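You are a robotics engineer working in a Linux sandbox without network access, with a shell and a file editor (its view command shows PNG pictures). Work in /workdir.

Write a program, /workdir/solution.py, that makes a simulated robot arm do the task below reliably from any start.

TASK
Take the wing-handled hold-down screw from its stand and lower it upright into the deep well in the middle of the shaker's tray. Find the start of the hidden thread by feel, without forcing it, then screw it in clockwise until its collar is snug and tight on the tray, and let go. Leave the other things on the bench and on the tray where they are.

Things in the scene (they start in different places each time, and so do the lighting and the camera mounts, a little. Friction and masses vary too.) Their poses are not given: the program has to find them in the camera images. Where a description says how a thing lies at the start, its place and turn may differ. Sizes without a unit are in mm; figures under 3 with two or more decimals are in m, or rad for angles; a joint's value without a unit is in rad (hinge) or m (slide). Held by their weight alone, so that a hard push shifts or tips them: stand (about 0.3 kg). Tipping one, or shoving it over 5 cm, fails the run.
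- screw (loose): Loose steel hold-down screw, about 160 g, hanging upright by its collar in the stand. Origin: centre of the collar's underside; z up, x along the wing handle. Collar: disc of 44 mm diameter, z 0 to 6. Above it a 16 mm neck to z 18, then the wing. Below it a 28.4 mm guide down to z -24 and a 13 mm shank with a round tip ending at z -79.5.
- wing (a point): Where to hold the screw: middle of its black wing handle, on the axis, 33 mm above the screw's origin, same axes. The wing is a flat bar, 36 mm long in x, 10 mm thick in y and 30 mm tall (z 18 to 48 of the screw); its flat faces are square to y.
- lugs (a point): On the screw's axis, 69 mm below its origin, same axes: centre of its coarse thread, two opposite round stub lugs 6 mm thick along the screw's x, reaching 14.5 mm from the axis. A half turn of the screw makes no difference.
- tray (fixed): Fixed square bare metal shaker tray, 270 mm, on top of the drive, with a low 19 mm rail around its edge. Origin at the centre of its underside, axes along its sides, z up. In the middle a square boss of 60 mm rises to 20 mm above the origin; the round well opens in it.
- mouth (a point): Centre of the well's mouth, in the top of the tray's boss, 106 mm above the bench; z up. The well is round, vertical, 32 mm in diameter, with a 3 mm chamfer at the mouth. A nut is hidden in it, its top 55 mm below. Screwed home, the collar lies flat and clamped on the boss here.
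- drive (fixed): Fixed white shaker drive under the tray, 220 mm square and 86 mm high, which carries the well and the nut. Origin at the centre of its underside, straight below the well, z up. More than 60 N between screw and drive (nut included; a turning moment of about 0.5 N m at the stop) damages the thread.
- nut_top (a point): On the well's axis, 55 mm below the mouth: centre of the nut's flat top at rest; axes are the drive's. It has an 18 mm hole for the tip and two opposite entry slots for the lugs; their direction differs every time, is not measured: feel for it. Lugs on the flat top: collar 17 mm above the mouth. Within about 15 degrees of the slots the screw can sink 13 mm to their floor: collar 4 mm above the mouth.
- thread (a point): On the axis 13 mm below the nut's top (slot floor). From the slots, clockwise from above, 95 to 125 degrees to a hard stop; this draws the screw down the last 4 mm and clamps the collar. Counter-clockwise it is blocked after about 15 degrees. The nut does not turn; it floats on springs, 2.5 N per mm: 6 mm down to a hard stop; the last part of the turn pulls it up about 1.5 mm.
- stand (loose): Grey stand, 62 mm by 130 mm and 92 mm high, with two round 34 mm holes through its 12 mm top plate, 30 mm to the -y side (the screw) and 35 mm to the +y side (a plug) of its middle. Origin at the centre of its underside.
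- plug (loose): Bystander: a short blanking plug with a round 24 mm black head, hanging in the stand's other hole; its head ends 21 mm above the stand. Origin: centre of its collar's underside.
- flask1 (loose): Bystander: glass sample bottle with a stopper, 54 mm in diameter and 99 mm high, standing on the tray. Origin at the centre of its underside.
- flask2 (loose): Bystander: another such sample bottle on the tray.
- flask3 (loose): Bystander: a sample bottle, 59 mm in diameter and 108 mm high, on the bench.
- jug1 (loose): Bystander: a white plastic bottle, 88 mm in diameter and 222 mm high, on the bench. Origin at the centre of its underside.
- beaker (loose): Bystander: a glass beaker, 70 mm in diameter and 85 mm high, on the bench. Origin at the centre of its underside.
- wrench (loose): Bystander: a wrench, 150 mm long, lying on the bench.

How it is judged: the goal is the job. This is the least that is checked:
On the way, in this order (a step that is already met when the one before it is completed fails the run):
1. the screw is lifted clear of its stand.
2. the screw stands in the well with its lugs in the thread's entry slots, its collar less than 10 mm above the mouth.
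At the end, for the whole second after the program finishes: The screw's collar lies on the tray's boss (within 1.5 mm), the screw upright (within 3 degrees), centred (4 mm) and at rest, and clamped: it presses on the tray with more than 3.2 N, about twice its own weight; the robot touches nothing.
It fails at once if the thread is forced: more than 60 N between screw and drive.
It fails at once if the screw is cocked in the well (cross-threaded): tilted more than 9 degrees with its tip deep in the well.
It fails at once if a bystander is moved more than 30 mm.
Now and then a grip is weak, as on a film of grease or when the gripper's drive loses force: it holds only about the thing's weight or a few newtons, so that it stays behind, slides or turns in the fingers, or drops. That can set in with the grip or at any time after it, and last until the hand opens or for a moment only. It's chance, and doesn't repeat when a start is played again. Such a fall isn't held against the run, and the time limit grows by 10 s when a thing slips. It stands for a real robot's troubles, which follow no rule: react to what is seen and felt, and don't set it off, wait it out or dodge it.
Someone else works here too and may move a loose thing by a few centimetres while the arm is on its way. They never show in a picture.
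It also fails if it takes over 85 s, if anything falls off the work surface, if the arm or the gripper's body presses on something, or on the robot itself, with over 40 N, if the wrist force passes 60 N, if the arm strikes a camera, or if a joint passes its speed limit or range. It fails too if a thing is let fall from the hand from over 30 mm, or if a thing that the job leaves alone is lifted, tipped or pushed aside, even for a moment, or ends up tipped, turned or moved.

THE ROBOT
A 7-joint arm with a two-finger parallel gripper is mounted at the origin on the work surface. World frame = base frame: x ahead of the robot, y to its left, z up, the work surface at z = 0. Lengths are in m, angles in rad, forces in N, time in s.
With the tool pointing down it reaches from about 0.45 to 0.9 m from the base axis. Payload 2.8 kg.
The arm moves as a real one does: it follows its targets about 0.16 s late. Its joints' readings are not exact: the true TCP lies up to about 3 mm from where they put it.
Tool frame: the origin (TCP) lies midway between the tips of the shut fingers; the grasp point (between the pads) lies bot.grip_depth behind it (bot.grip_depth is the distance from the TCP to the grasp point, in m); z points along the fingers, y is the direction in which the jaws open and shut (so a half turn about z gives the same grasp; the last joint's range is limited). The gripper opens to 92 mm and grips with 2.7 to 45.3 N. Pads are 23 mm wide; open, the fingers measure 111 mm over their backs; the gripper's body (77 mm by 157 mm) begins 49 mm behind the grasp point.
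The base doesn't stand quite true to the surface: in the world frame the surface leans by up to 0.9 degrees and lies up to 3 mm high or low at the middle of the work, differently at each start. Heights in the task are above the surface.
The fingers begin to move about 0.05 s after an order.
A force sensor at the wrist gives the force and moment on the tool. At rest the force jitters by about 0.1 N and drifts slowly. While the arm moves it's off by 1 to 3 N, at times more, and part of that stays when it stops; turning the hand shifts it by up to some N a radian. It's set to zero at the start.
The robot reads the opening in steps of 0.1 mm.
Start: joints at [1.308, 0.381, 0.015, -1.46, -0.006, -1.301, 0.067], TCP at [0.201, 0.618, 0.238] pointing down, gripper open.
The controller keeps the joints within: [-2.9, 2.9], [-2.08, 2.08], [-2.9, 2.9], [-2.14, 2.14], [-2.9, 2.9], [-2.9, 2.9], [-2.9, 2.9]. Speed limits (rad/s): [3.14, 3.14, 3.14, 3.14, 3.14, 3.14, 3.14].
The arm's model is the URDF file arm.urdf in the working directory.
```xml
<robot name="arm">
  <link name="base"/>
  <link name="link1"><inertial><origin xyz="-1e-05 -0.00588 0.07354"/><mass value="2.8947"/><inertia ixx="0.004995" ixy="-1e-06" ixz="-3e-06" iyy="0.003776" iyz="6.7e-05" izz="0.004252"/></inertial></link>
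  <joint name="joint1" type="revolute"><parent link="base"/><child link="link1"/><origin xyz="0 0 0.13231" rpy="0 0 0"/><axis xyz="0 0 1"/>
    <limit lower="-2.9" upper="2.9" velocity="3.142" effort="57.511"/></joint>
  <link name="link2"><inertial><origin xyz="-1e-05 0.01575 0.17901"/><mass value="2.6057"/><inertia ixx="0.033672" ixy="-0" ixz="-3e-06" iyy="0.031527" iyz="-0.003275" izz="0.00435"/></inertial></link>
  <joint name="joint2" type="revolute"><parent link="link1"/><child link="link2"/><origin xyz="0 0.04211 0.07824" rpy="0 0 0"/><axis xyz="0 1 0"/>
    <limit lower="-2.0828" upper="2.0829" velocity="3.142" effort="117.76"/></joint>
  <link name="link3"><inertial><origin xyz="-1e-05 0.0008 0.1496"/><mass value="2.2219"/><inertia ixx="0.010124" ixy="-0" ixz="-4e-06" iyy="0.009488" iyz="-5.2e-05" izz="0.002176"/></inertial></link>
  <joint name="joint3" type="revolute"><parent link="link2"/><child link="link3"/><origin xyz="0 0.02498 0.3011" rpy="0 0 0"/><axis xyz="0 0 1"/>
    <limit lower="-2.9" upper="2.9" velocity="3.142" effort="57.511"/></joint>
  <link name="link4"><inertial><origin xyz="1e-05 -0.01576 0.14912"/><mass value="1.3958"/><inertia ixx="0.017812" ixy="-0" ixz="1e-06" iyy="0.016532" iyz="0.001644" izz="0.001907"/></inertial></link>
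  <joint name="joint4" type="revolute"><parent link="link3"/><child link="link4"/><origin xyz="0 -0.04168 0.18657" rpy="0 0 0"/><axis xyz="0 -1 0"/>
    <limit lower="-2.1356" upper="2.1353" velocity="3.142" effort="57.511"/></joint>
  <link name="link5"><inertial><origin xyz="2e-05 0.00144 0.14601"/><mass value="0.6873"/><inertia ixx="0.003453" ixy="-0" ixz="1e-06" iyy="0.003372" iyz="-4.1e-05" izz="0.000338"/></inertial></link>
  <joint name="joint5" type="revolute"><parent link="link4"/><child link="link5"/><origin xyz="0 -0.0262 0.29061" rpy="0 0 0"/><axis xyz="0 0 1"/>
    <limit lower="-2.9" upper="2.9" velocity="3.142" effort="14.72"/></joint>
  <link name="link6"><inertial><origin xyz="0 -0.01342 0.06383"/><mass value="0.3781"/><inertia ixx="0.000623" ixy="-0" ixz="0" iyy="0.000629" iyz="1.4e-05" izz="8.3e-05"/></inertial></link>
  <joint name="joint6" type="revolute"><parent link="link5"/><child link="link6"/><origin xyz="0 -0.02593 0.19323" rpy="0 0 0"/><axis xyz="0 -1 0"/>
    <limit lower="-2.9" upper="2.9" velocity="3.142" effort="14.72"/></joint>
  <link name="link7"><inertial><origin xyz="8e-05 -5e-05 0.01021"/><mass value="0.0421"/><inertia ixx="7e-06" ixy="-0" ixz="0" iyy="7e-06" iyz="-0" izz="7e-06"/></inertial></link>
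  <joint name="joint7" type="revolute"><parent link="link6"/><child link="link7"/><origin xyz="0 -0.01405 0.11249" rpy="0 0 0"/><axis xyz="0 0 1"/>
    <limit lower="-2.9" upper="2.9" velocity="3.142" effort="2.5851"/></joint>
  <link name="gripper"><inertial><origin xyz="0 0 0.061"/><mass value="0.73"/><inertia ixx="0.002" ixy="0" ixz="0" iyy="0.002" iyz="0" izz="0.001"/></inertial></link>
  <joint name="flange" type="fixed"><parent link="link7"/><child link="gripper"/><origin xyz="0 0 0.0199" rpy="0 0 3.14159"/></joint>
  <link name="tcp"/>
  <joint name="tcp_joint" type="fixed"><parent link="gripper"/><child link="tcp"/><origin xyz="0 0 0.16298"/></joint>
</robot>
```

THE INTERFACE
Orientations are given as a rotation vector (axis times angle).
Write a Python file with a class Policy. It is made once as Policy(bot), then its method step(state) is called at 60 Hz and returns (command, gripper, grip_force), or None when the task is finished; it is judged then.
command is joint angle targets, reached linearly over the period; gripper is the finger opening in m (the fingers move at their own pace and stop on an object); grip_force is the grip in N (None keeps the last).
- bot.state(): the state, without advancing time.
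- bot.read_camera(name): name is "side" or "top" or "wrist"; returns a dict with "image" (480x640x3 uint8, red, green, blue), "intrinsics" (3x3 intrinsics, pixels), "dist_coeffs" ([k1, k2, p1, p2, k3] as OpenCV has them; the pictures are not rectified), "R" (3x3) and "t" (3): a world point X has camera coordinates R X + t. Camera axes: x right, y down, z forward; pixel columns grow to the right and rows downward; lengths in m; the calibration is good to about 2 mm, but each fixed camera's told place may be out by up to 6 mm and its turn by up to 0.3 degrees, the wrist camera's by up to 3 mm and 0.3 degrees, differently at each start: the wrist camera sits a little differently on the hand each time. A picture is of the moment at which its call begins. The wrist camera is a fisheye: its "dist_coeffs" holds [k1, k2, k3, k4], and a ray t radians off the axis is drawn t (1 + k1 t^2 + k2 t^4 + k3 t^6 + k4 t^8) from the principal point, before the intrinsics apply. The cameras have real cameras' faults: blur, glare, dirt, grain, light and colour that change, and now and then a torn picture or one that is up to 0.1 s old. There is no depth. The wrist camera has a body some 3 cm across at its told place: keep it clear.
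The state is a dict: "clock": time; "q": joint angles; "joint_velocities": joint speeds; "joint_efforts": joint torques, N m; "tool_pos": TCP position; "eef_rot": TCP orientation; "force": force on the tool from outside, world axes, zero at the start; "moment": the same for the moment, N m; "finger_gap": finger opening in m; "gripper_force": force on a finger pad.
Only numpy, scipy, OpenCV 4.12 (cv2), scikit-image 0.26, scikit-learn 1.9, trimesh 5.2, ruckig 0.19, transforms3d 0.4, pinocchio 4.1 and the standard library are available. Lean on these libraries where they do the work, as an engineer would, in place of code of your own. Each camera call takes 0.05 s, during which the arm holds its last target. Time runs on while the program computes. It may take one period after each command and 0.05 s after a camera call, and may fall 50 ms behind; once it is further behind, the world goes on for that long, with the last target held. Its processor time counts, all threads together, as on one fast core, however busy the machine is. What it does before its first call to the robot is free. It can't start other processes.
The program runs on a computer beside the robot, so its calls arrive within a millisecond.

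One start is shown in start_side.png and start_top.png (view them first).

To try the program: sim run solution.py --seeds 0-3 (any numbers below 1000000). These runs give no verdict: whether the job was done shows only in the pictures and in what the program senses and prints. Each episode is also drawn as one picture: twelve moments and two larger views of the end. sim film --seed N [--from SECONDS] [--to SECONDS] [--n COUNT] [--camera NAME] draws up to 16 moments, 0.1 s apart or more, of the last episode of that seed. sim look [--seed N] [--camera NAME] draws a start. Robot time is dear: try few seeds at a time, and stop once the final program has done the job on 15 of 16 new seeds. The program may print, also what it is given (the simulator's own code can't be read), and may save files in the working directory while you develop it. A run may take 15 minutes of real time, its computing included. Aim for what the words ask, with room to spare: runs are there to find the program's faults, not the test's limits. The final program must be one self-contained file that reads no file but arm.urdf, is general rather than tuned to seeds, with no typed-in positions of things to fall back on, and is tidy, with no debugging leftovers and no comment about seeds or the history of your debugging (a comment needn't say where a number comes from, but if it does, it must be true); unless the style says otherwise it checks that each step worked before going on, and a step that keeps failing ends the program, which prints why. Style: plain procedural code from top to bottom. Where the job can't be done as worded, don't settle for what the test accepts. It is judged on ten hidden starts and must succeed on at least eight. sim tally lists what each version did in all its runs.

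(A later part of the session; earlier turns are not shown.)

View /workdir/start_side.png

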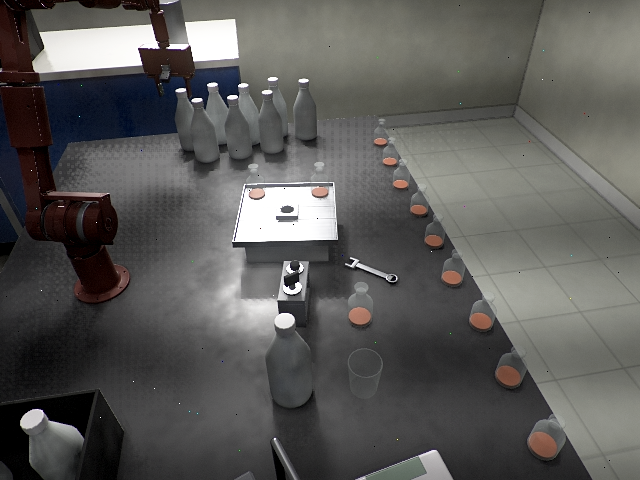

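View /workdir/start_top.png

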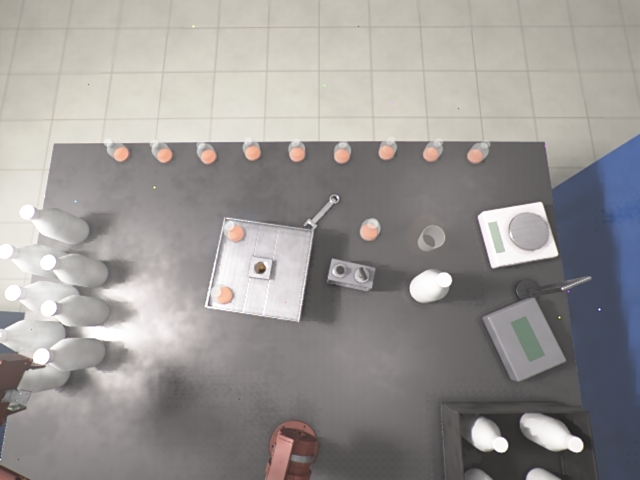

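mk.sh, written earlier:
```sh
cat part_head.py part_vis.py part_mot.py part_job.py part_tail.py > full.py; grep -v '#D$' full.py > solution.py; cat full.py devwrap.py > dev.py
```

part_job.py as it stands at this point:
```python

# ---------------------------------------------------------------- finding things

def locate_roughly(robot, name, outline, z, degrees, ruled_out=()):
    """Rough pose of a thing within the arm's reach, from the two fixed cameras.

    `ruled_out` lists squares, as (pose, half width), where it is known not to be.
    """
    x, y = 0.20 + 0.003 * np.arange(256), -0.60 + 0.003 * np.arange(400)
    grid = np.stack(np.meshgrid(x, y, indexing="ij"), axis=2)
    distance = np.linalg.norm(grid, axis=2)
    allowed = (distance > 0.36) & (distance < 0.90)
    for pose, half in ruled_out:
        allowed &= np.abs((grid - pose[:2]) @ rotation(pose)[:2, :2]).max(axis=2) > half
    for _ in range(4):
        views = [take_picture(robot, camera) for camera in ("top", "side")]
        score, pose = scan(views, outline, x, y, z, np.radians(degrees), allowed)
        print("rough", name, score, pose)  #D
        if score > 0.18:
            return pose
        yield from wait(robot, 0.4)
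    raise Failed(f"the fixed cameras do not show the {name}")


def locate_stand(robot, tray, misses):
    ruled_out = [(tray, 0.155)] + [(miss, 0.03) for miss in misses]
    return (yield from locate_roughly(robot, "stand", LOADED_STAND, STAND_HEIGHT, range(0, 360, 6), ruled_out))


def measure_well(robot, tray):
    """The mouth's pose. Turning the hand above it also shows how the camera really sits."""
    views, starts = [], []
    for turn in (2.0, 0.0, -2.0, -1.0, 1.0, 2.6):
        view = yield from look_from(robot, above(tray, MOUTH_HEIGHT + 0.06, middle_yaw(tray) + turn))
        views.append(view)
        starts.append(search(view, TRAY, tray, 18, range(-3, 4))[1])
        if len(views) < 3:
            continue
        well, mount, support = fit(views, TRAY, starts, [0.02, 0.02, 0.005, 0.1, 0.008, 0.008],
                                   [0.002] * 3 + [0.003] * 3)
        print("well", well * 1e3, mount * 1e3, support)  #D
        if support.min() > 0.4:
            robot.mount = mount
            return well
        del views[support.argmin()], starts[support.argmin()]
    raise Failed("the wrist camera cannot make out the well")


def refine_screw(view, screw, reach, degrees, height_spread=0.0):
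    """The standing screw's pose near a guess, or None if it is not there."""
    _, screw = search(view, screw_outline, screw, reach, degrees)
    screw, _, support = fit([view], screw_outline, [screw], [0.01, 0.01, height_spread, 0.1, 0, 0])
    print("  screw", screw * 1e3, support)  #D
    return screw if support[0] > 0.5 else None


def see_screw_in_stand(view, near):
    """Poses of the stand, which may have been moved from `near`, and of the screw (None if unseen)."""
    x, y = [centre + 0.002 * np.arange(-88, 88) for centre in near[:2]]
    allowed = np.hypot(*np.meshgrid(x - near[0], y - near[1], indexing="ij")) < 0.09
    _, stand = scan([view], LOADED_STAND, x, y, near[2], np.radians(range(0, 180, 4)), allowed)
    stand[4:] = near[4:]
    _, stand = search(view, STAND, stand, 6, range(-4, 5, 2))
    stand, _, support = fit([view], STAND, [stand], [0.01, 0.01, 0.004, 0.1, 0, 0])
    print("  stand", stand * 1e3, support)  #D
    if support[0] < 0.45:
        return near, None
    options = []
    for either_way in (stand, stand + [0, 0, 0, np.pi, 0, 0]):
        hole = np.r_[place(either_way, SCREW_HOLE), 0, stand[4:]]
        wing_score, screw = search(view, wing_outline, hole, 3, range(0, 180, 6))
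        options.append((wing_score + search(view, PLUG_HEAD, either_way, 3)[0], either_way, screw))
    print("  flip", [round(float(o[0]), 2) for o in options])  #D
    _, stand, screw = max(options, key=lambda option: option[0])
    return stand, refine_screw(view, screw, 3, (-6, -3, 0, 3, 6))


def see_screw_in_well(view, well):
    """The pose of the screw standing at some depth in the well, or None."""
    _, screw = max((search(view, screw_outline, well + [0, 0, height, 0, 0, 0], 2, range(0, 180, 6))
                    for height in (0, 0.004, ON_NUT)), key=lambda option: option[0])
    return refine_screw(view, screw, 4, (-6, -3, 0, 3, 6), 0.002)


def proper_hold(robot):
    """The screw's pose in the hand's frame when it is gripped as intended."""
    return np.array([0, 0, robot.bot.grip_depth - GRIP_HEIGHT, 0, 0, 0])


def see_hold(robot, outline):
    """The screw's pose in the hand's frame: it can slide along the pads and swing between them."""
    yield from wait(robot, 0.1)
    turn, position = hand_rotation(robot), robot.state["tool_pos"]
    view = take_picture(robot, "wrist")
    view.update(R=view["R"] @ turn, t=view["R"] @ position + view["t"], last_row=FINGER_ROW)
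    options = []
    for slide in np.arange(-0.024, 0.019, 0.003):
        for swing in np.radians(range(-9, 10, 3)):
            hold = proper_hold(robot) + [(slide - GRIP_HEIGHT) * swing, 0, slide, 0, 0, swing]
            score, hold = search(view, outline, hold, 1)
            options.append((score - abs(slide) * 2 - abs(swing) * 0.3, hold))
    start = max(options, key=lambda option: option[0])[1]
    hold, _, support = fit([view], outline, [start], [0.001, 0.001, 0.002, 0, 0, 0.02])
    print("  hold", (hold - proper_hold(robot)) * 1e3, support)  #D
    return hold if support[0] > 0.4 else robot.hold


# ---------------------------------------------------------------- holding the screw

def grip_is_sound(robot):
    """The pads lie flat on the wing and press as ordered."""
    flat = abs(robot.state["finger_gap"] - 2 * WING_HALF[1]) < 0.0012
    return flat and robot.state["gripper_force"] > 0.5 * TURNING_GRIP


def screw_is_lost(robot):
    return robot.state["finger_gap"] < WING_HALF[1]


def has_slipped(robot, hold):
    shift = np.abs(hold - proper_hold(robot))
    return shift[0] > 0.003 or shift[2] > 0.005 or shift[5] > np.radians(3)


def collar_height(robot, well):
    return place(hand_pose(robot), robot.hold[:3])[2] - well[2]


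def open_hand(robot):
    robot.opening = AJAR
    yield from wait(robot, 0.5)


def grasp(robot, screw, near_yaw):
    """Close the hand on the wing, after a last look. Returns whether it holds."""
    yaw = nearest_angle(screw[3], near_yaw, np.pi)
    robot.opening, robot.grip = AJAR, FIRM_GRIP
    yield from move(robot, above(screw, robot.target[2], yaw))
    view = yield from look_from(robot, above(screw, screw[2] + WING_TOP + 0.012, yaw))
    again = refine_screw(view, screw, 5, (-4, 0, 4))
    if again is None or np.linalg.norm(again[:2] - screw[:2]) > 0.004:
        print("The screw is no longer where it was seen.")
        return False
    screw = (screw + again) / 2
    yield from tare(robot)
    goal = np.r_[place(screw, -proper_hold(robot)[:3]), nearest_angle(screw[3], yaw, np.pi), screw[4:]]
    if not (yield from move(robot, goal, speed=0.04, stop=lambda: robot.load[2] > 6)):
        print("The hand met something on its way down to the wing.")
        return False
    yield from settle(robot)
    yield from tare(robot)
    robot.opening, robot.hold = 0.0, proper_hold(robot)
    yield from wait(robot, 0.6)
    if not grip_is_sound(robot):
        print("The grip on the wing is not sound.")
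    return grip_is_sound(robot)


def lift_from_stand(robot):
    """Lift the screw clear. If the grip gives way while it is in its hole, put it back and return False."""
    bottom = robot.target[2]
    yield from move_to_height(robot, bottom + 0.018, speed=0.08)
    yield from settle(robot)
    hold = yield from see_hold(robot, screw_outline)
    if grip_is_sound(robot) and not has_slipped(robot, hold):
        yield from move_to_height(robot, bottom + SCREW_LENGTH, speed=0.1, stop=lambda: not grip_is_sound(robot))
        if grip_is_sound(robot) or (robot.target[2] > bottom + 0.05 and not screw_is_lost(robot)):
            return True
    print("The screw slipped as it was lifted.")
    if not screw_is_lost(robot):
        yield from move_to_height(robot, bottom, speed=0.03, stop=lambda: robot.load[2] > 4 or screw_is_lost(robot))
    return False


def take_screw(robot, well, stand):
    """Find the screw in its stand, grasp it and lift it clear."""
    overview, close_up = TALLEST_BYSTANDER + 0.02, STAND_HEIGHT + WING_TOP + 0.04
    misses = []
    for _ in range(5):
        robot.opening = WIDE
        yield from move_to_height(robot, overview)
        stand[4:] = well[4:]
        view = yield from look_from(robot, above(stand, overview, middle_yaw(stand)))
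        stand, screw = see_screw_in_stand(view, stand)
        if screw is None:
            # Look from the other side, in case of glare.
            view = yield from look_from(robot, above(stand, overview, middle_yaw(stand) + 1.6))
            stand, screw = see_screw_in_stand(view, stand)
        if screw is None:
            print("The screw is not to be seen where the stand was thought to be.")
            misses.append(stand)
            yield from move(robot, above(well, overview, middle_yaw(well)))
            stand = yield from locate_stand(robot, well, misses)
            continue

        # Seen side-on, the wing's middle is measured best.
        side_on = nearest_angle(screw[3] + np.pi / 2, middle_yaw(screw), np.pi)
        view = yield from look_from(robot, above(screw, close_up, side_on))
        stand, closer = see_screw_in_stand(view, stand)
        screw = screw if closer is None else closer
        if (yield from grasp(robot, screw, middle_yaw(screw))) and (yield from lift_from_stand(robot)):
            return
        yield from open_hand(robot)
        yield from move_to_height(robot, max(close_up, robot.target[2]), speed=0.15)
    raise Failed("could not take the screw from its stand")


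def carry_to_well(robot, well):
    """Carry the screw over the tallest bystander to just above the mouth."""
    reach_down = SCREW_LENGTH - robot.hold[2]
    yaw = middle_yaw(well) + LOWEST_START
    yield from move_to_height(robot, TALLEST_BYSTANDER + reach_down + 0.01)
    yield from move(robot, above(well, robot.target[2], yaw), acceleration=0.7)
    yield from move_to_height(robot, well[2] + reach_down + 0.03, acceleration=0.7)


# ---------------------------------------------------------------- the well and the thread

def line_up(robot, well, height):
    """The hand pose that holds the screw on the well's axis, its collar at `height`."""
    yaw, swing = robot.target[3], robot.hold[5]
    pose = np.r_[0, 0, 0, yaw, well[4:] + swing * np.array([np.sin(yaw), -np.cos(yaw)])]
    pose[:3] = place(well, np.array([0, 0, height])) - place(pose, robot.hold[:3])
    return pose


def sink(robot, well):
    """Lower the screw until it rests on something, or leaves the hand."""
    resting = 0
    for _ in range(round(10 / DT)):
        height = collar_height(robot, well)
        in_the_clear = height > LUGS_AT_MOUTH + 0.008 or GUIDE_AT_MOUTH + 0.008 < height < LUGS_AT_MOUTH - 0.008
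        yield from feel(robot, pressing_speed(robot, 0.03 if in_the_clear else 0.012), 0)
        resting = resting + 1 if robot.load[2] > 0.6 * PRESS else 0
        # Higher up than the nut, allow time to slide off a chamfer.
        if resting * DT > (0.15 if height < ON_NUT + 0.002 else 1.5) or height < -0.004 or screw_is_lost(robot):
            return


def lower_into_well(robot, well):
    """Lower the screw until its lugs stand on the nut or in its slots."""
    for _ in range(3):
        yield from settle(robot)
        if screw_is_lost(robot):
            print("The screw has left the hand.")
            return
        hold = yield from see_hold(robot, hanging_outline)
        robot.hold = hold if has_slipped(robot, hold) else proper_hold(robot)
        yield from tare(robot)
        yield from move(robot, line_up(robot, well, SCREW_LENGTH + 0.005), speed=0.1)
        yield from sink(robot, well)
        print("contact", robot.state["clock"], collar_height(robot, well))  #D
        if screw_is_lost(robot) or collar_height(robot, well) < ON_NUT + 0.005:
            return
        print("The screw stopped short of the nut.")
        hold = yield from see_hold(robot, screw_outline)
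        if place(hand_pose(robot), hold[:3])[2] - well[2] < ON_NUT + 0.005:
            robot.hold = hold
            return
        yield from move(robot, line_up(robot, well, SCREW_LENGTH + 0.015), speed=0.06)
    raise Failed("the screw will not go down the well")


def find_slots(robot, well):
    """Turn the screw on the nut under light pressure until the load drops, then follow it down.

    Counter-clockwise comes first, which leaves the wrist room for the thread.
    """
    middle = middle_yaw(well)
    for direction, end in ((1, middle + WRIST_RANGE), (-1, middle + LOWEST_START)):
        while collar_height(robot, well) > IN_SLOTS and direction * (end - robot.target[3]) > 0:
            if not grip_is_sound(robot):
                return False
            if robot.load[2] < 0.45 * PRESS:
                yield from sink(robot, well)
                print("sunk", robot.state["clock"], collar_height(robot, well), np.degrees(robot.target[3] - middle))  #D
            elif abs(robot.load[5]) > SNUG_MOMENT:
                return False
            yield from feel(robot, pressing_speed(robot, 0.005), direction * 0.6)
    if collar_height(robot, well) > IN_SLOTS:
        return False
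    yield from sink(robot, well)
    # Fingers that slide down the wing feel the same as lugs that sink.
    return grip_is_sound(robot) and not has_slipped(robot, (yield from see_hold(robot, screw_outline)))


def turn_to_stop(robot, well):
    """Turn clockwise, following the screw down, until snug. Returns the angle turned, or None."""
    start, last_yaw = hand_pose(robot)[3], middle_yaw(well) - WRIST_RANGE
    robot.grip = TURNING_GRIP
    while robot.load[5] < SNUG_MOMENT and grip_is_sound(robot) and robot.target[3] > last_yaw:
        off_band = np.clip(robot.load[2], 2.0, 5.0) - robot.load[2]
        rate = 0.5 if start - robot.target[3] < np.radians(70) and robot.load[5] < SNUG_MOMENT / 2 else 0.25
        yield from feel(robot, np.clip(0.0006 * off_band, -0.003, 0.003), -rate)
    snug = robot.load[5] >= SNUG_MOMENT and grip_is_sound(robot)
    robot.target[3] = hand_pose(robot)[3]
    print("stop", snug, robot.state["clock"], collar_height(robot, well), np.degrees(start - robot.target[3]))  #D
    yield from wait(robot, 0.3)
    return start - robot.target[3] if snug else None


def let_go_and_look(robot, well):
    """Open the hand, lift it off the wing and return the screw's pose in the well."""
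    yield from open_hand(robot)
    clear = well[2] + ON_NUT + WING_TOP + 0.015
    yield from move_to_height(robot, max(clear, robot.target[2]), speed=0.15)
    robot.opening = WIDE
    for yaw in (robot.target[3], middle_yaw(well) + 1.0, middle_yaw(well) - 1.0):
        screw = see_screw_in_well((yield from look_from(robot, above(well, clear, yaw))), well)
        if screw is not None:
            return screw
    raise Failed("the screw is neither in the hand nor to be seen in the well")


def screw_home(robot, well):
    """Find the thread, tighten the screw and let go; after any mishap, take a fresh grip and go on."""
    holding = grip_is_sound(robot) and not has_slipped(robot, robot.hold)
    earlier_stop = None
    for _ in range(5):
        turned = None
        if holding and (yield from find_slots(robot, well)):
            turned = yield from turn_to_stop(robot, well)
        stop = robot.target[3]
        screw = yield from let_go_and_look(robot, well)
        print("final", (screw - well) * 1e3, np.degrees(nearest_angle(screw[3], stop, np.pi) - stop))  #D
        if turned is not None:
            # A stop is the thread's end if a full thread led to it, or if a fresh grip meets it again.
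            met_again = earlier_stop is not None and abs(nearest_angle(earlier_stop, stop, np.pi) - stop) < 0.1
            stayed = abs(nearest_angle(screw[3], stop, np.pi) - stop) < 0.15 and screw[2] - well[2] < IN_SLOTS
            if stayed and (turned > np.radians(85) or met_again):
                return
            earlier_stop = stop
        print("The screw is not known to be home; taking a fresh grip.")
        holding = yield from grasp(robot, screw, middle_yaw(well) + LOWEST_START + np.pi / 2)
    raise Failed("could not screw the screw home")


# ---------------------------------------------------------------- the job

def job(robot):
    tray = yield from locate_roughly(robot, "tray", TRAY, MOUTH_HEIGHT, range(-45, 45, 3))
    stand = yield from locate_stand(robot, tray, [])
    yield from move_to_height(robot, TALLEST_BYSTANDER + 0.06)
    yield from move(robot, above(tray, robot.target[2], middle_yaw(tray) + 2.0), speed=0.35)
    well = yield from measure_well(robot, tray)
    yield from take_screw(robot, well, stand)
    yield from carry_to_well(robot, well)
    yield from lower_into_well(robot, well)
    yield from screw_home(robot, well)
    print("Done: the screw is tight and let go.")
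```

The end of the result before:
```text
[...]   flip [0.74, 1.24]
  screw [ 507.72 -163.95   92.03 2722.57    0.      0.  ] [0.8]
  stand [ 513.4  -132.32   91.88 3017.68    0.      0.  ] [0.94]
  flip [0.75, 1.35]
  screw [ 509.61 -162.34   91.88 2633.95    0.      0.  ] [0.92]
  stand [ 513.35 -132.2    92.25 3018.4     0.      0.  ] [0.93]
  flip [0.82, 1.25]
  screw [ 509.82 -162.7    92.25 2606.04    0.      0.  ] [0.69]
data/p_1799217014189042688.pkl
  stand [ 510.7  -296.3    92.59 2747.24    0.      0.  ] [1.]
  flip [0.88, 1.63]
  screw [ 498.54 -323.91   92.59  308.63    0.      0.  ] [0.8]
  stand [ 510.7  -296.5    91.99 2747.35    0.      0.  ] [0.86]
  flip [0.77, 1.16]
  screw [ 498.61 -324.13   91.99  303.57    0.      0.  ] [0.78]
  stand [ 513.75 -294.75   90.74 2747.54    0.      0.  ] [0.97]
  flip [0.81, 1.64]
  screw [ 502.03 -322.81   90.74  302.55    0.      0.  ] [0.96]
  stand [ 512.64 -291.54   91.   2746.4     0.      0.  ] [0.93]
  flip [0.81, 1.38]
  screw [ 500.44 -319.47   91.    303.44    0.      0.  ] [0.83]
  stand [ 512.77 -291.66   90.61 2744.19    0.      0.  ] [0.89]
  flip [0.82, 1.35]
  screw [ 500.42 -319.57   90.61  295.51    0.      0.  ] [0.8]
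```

```bash
cd /workdir; python - <<'E'
s=open('part_job.py').read()
s=s.replace('''def see_hold(robot, outline):
    """The screw's pose in the hand's frame: it can slide along the pads and swing between them."""
''','''def see_hold(robot, hanging=False):
    """The screw's pose in the hand's frame, or the last known one if the picture does not tell.

    It can slide along the pads and swing between them; the swing shows only when it hangs free.
    """
    outline, swings = (hanging_outline, range(-10, 11, 2)) if hanging else (screw_outline, [0])
''').replace("np.radians(range(-9, 10, 3))","np.radians(swings)").replace("0, 0, 0.02])\n    print(\"  hold","0, 0, 0.02 if hanging else 0])\n    print(\"  hold")
s=s.replace("see_hold(robot, screw_outline)","see_hold(robot)").replace("see_hold(robot, hanging_outline)","see_hold(robot, hanging=True)")
open('part_job.py','w').write(s)
E
sh mk.sh; sim run dev.py --seeds 2-7
```

```text
seed 2: ran (40.98 s)
  peaks (forces smoothed over 0.04 s; joint_speed as a share of its limit): {'wrist_N': 6.26, 'joint_speed': 0.72}
  printed:
    rough tray 0.6842129 [ 0.5   0.23  0.11 -0.26  0.    0.  ]
    rough stand 0.4514113 [ 0.52 -0.13  0.09  6.18  0.    0.  ]
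    well [ 493.78  225.71  108.22 -283.05    8.72    0.46] [ 1.52  0.89 -0.11  1.72  2.    0.36] [0.76 0.71 0.67]
      stand [ 511.74 -132.21   91.86 3019.08    8.72    0.46] [0.94]
      flip [0.79, 1.24]
      screw [ 507.83 -161.83   91.6  2729.62    8.72    0.46] [0.92]
      stand [ 511.55 -131.73   92.47 3020.34    8.72    0.46] [1.]
      flip [0.71, 1.42]
      screw [ 507.46 -161.81   92.21 2663.94    8.72    0.46] [0.9]
      screw [ 508.58 -162.3    92.21 2764.01    8.72    0.46] [0.67]
      hold [0.71 1.04 0.36 0.   0.   0.  ] [0.79]
      hold [ -0.16   0.44  -0.8    0.     0.   -18.15] [0.62]
    contact 28.4167 0.01585260518707722
    sunk 32.8167 0.002800877835841306 80.54874076250168
      hold [-1.12  0.69 -2.49  0.    0.    0.  ] [0.74]
    stop True 37.7667 0.0020660770838529102 98.84451914755923
      screw [494.02 226.14 110.56 301.06   8.72   0.46] [0.71]
    final [  0.24   0.43   2.35 584.11   0.     0.  ] 6.494826989067588
    Done: the screw is tight and let go.
    data/r_218003080.pkl
seed 3: ran (39.72 s, 0.07 s of it while the program computed)
  peaks (forces smoothed over 0.04 s; joint_speed as a share of its limit): {'wrist_N': 6.61, 'joint_speed': 0.62}
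  printed:
    rough tray 0.59079415 [0.46 0.19 0.11 0.05 0.   0.  ]
    rough stand 0.3849696 [ 0.51 -0.3   0.09  5.86  0.    0.  ]
    well [456.22 194.99 104.83  60.91   4.88 -13.02] [ 0.93 -1.54 -0.25  1.15  0.31 -0.16] [0.74 0.65 0.63]
      stand [ 511.84 -293.78   91.38 2746.71    4.88  -13.02] [0.97]
      flip [0.92, 1.64]
      screw [ 500.14 -321.53   91.1   301.42    4.88  -13.02] [0.98]
      stand [ 511.61 -294.67   91.67 2742.15    4.88  -13.02] [0.89]
      flip [0.81, 1.56]
      screw [ 500.24 -322.03   91.38  313.5     4.88  -13.02] [0.8]
      screw [ 500.67 -321.38   91.38  336.96    4.88  -13.02] [0.75]
      hold [0.34 0.34 0.06 0.   0.   0.  ] [0.71]
      hold [  0.46   0.62   0.29   0.     0.   -10.07] [0.77]
    contact 28.7667 0.01569157296584338
    sunk 30.85 0.0026714942540979753 6.637185190625421
      hold [0.24 0.69 0.18 0.   0.   0.  ] [0.75]
    stop True 35.9833 0.0018107868724150794 101.58660475322179
      screw [ 455.31  195.48  104.02 2077.94    4.88  -13.02] [0.76]
    final [  -0.91    0.49   -0.81 2017.03    0.      0.  ] 5.900989682079729
    Done: the screw is tight and let go.
    data/r_218001032.pkl
seed 4: ran (39.83 s, 0.18 s of it while the program computed)
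  peaks (forces smoothed over 0.04 s; joint_speed as a share of its limit): {'wrist_N': 6.25, 'joint_speed': 0.77}
  printed:
    rough tray 0.6546899 [ 0.54  0.1   0.11 -0.31  0.    0.  ]
    rough stand 0.502441 [ 0.56 -0.16  0.09  0.1   0.    0.  ]
    well [ 547.33  100.17  106.8  -287.69   -2.09    9.01] [ 1.01 -2.   -0.72  0.96  0.49 -0.16] [0.72 0.65 0.66]
      stand [ 561.61 -162.3    94.72  168.96   -2.09    9.01] [0.99]
      flip [1.51, 0.78]
      screw [ 566.57 -192.32   94.73  221.42   -2.09    9.01] [0.88]
      stand [ 561.59 -163.02   95.33  171.13   -2.09    9.01] [1.]
      flip [1.38, 0.82]
      screw [ 566.4  -192.66   95.35  135.69   -2.09    9.01] [0.8]
      screw [ 566.97 -192.15   95.35  202.88   -2.09    9.01] [0.79]
      hold [-0.78  0.02 -2.99  0.    0.    0.  ] [0.74]
      hold [ 0.29  0.8   0.12  0.    0.   -8.88] [0.7]
    contact 28.1 0.015913257207925607
    sunk 30.75 0.0024492885280703175 27.263665815335063
      hold [ 0.08  0.86 -0.29  0.    0.    0.  ] [0.76]
    stop True 36.1 0.0018280404183870363 104.62071868900814
      screw [ 546.56  100.06  109.02 2115.39   -2.09    9.01] [0.64]
    final [  -0.77   -0.11    2.21 2403.09    0.      0.  ] 3.77850435897466
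    Done: the screw is tight and let go.
    data/r_218000671.pkl
seed 5: ran (40.4 s, 0.05 s of it while the program computed)
  peaks (forces smoothed over 0.04 s; joint_speed as a share of its limit): {'wrist_N': 6.0, 'joint_speed': 0.76}
  printed:
    rough tray 0.7021105 [ 0.58  0.1   0.11 -0.16  0.    0.  ]
    rough stand 0.3944627 [ 0.6  -0.23  0.09  0.    0.    0.  ]
    well [ 578.32  105.05  106.65 -149.48   13.27   -2.44] [ 1.78 -3.28 -1.08  1.4   0.48 -0.36] [0.83 0.66 0.75]
      stand [ 608.43 -235.22   90.42   43.03   13.27   -2.44] [0.93]
      flip [1.46, 1.04]
      screw [ 609.26 -265.32   90.03  370.45   13.27   -2.44] [0.88]
      stand [ 608.25 -235.9    90.37   40.8    13.27   -2.44] [1.]
      flip [1.26, 0.74]
      screw [ 608.96 -265.49   89.97  309.21   13.27   -2.44] [0.65]
      screw [ 609.76 -265.09   89.97  417.75   13.27   -2.44] [0.72]
      hold [ 0.15  0.49 -0.53  0.    0.    0.  ] [0.71]
      hold [ 0.01  0.66 -0.02  0.    0.   -3.99] [0.7]
    contact 28.1667 0.015988560605022656
    sunk 32.0167 0.0028533760187204604 64.50592249883859
      hold [-0.5   0.69 -3.59  0.    0.    0.  ] [0.71]
    stop True 37.1333 0.0019375617694900593 101.23516981006816
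      screw [ 575.88  104.83  103.94 2813.12   13.27   -2.44] [0.65]
    final [  -2.44   -0.22   -2.71 2962.6     0.      0.  ] 3.4389672290465527
    Done: the screw is tight and let go.
    data/r_218002315.pkl
seed 6: ran (39.52 s, 0.08 s of it while the program computed)
  peaks (forces smoothed over 0.04 s; joint_speed as a share of its limit): {'wrist_N': 5.78, 'joint_speed': 0.79}
  printed:
    rough tray 0.6316281 [ 0.63  0.02  0.11 -0.1   0.    0.  ]
    rough stand 0.36804068 [ 0.58 -0.28  0.09  0.1   0.    0.  ]
    well [626.22  19.08 110.31 -83.65   6.22   6.21] [ 1.8  -1.06 -1.03  0.75  0.92 -0.13] [0.72 0.76 0.78]
      stand [ 579.86 -283.42   97.54  106.68    6.22    6.21] [0.97]
      flip [1.6, 0.76]
      screw [ 583.26 -313.56   97.34  554.73    6.22    6.21] [0.94]
      stand [ 579.86 -284.26   97.92  101.65    6.22    6.21] [0.91]
      flip [1.4, 0.75]
      screw [ 583.4  -314.22   97.71  474.82    6.22    6.21] [0.76]
      screw [ 583.42 -313.2    97.71  609.61    6.22    6.21] [0.8]
      hold [0.41 0.61 0.31 0.   0.   0.  ] [0.83]
      hold [-0.01  0.48  0.46  0.    0.   -4.21] [0.61]
    contact 28.3333 0.01566756724693187
    sunk 30.5167 0.0025473393876867118 12.36676314193364
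      hold [-0.18  0.55 -0.6   0.    0.    0.  ] [0.87]
    stop True 35.7333 0.0016991172244922442 102.63924058345982
      screw [ 626.44   19.15  108.82 1730.51    6.22    6.21] [0.78]
    final [   0.22    0.07   -1.49 1814.15    0.      0.  ] 3.7361719691723847
    Done: the screw is tight and let go.
    data/r_218090216.pkl
seed 7: ran (40.22 s)
  peaks (forces smoothed over 0.04 s; joint_speed as a share of its limit): {'wrist_N': 5.59, 'joint_speed': 0.79}
  printed:
    rough tray 0.61914766 [ 0.52  0.14  0.11 -0.21  0.    0.  ]
    rough stand 0.47202724 [ 0.5  -0.19  0.09  6.07  0.    0.  ]
    well [ 522.72  134.96  110.22 -185.8    12.02   -8.27] [ 0.37 -1.28 -1.08  0.21  0.69  0.04] [0.81 0.73 0.67]
      stand [ 501.32 -190.43   93.12 2920.93   12.02   -8.27] [0.99]
      flip [0.79, 1.4]
      screw [ 494.55 -219.96   92.72 2090.72   12.02   -8.27] [0.96]
      stand [ 501.48 -190.48   93.32 2920.95   12.02   -8.27] [0.99]
      flip [0.66, 1.27]
      screw [ 494.72 -219.62   92.91 2085.98   12.02   -8.27] [0.86]
      screw [ 495.08 -220.01   92.91 2121.76   12.02   -8.27] [0.75]
      hold [ 0.09  0.75 -0.61  0.    0.    0.  ] [0.7]
      hold [ 0.44  0.77  0.34  0.    0.   -6.19] [0.68]
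    contact 28.7333 0.015597097934609255
    sunk 31.1333 0.002493165023668975 15.8045099127186
      hold [ 0.31  1.01 -0.3   0.    0.    0.  ] [0.74]
    stop True 36.5167 -0.0005672438106251454 105.15463447977363
      screw [ 521.82  136.24  108.67 2005.98   12.02   -8.27] [0.68]
    final [  -0.9     1.28   -1.55 2191.78    0.      0.  ] 5.1802840990796595
    Done: the screw is tight and let go.
    data/r_218097315.pkl
seed 2 drawn, picture: /workdir/pics/film_28_2.png
seed 3 drawn, picture: /workdir/pics/film_28_3.png
seed 4 drawn, picture: /workdir/pics/film_28_4.png
seed 5 drawn, picture: /workdir/pics/film_28_5.png
seed 6 drawn, picture: /workdir/pics/film_28_6.png
seed 7 drawn, picture: /workdir/pics/film_28_7.png
6 run
```

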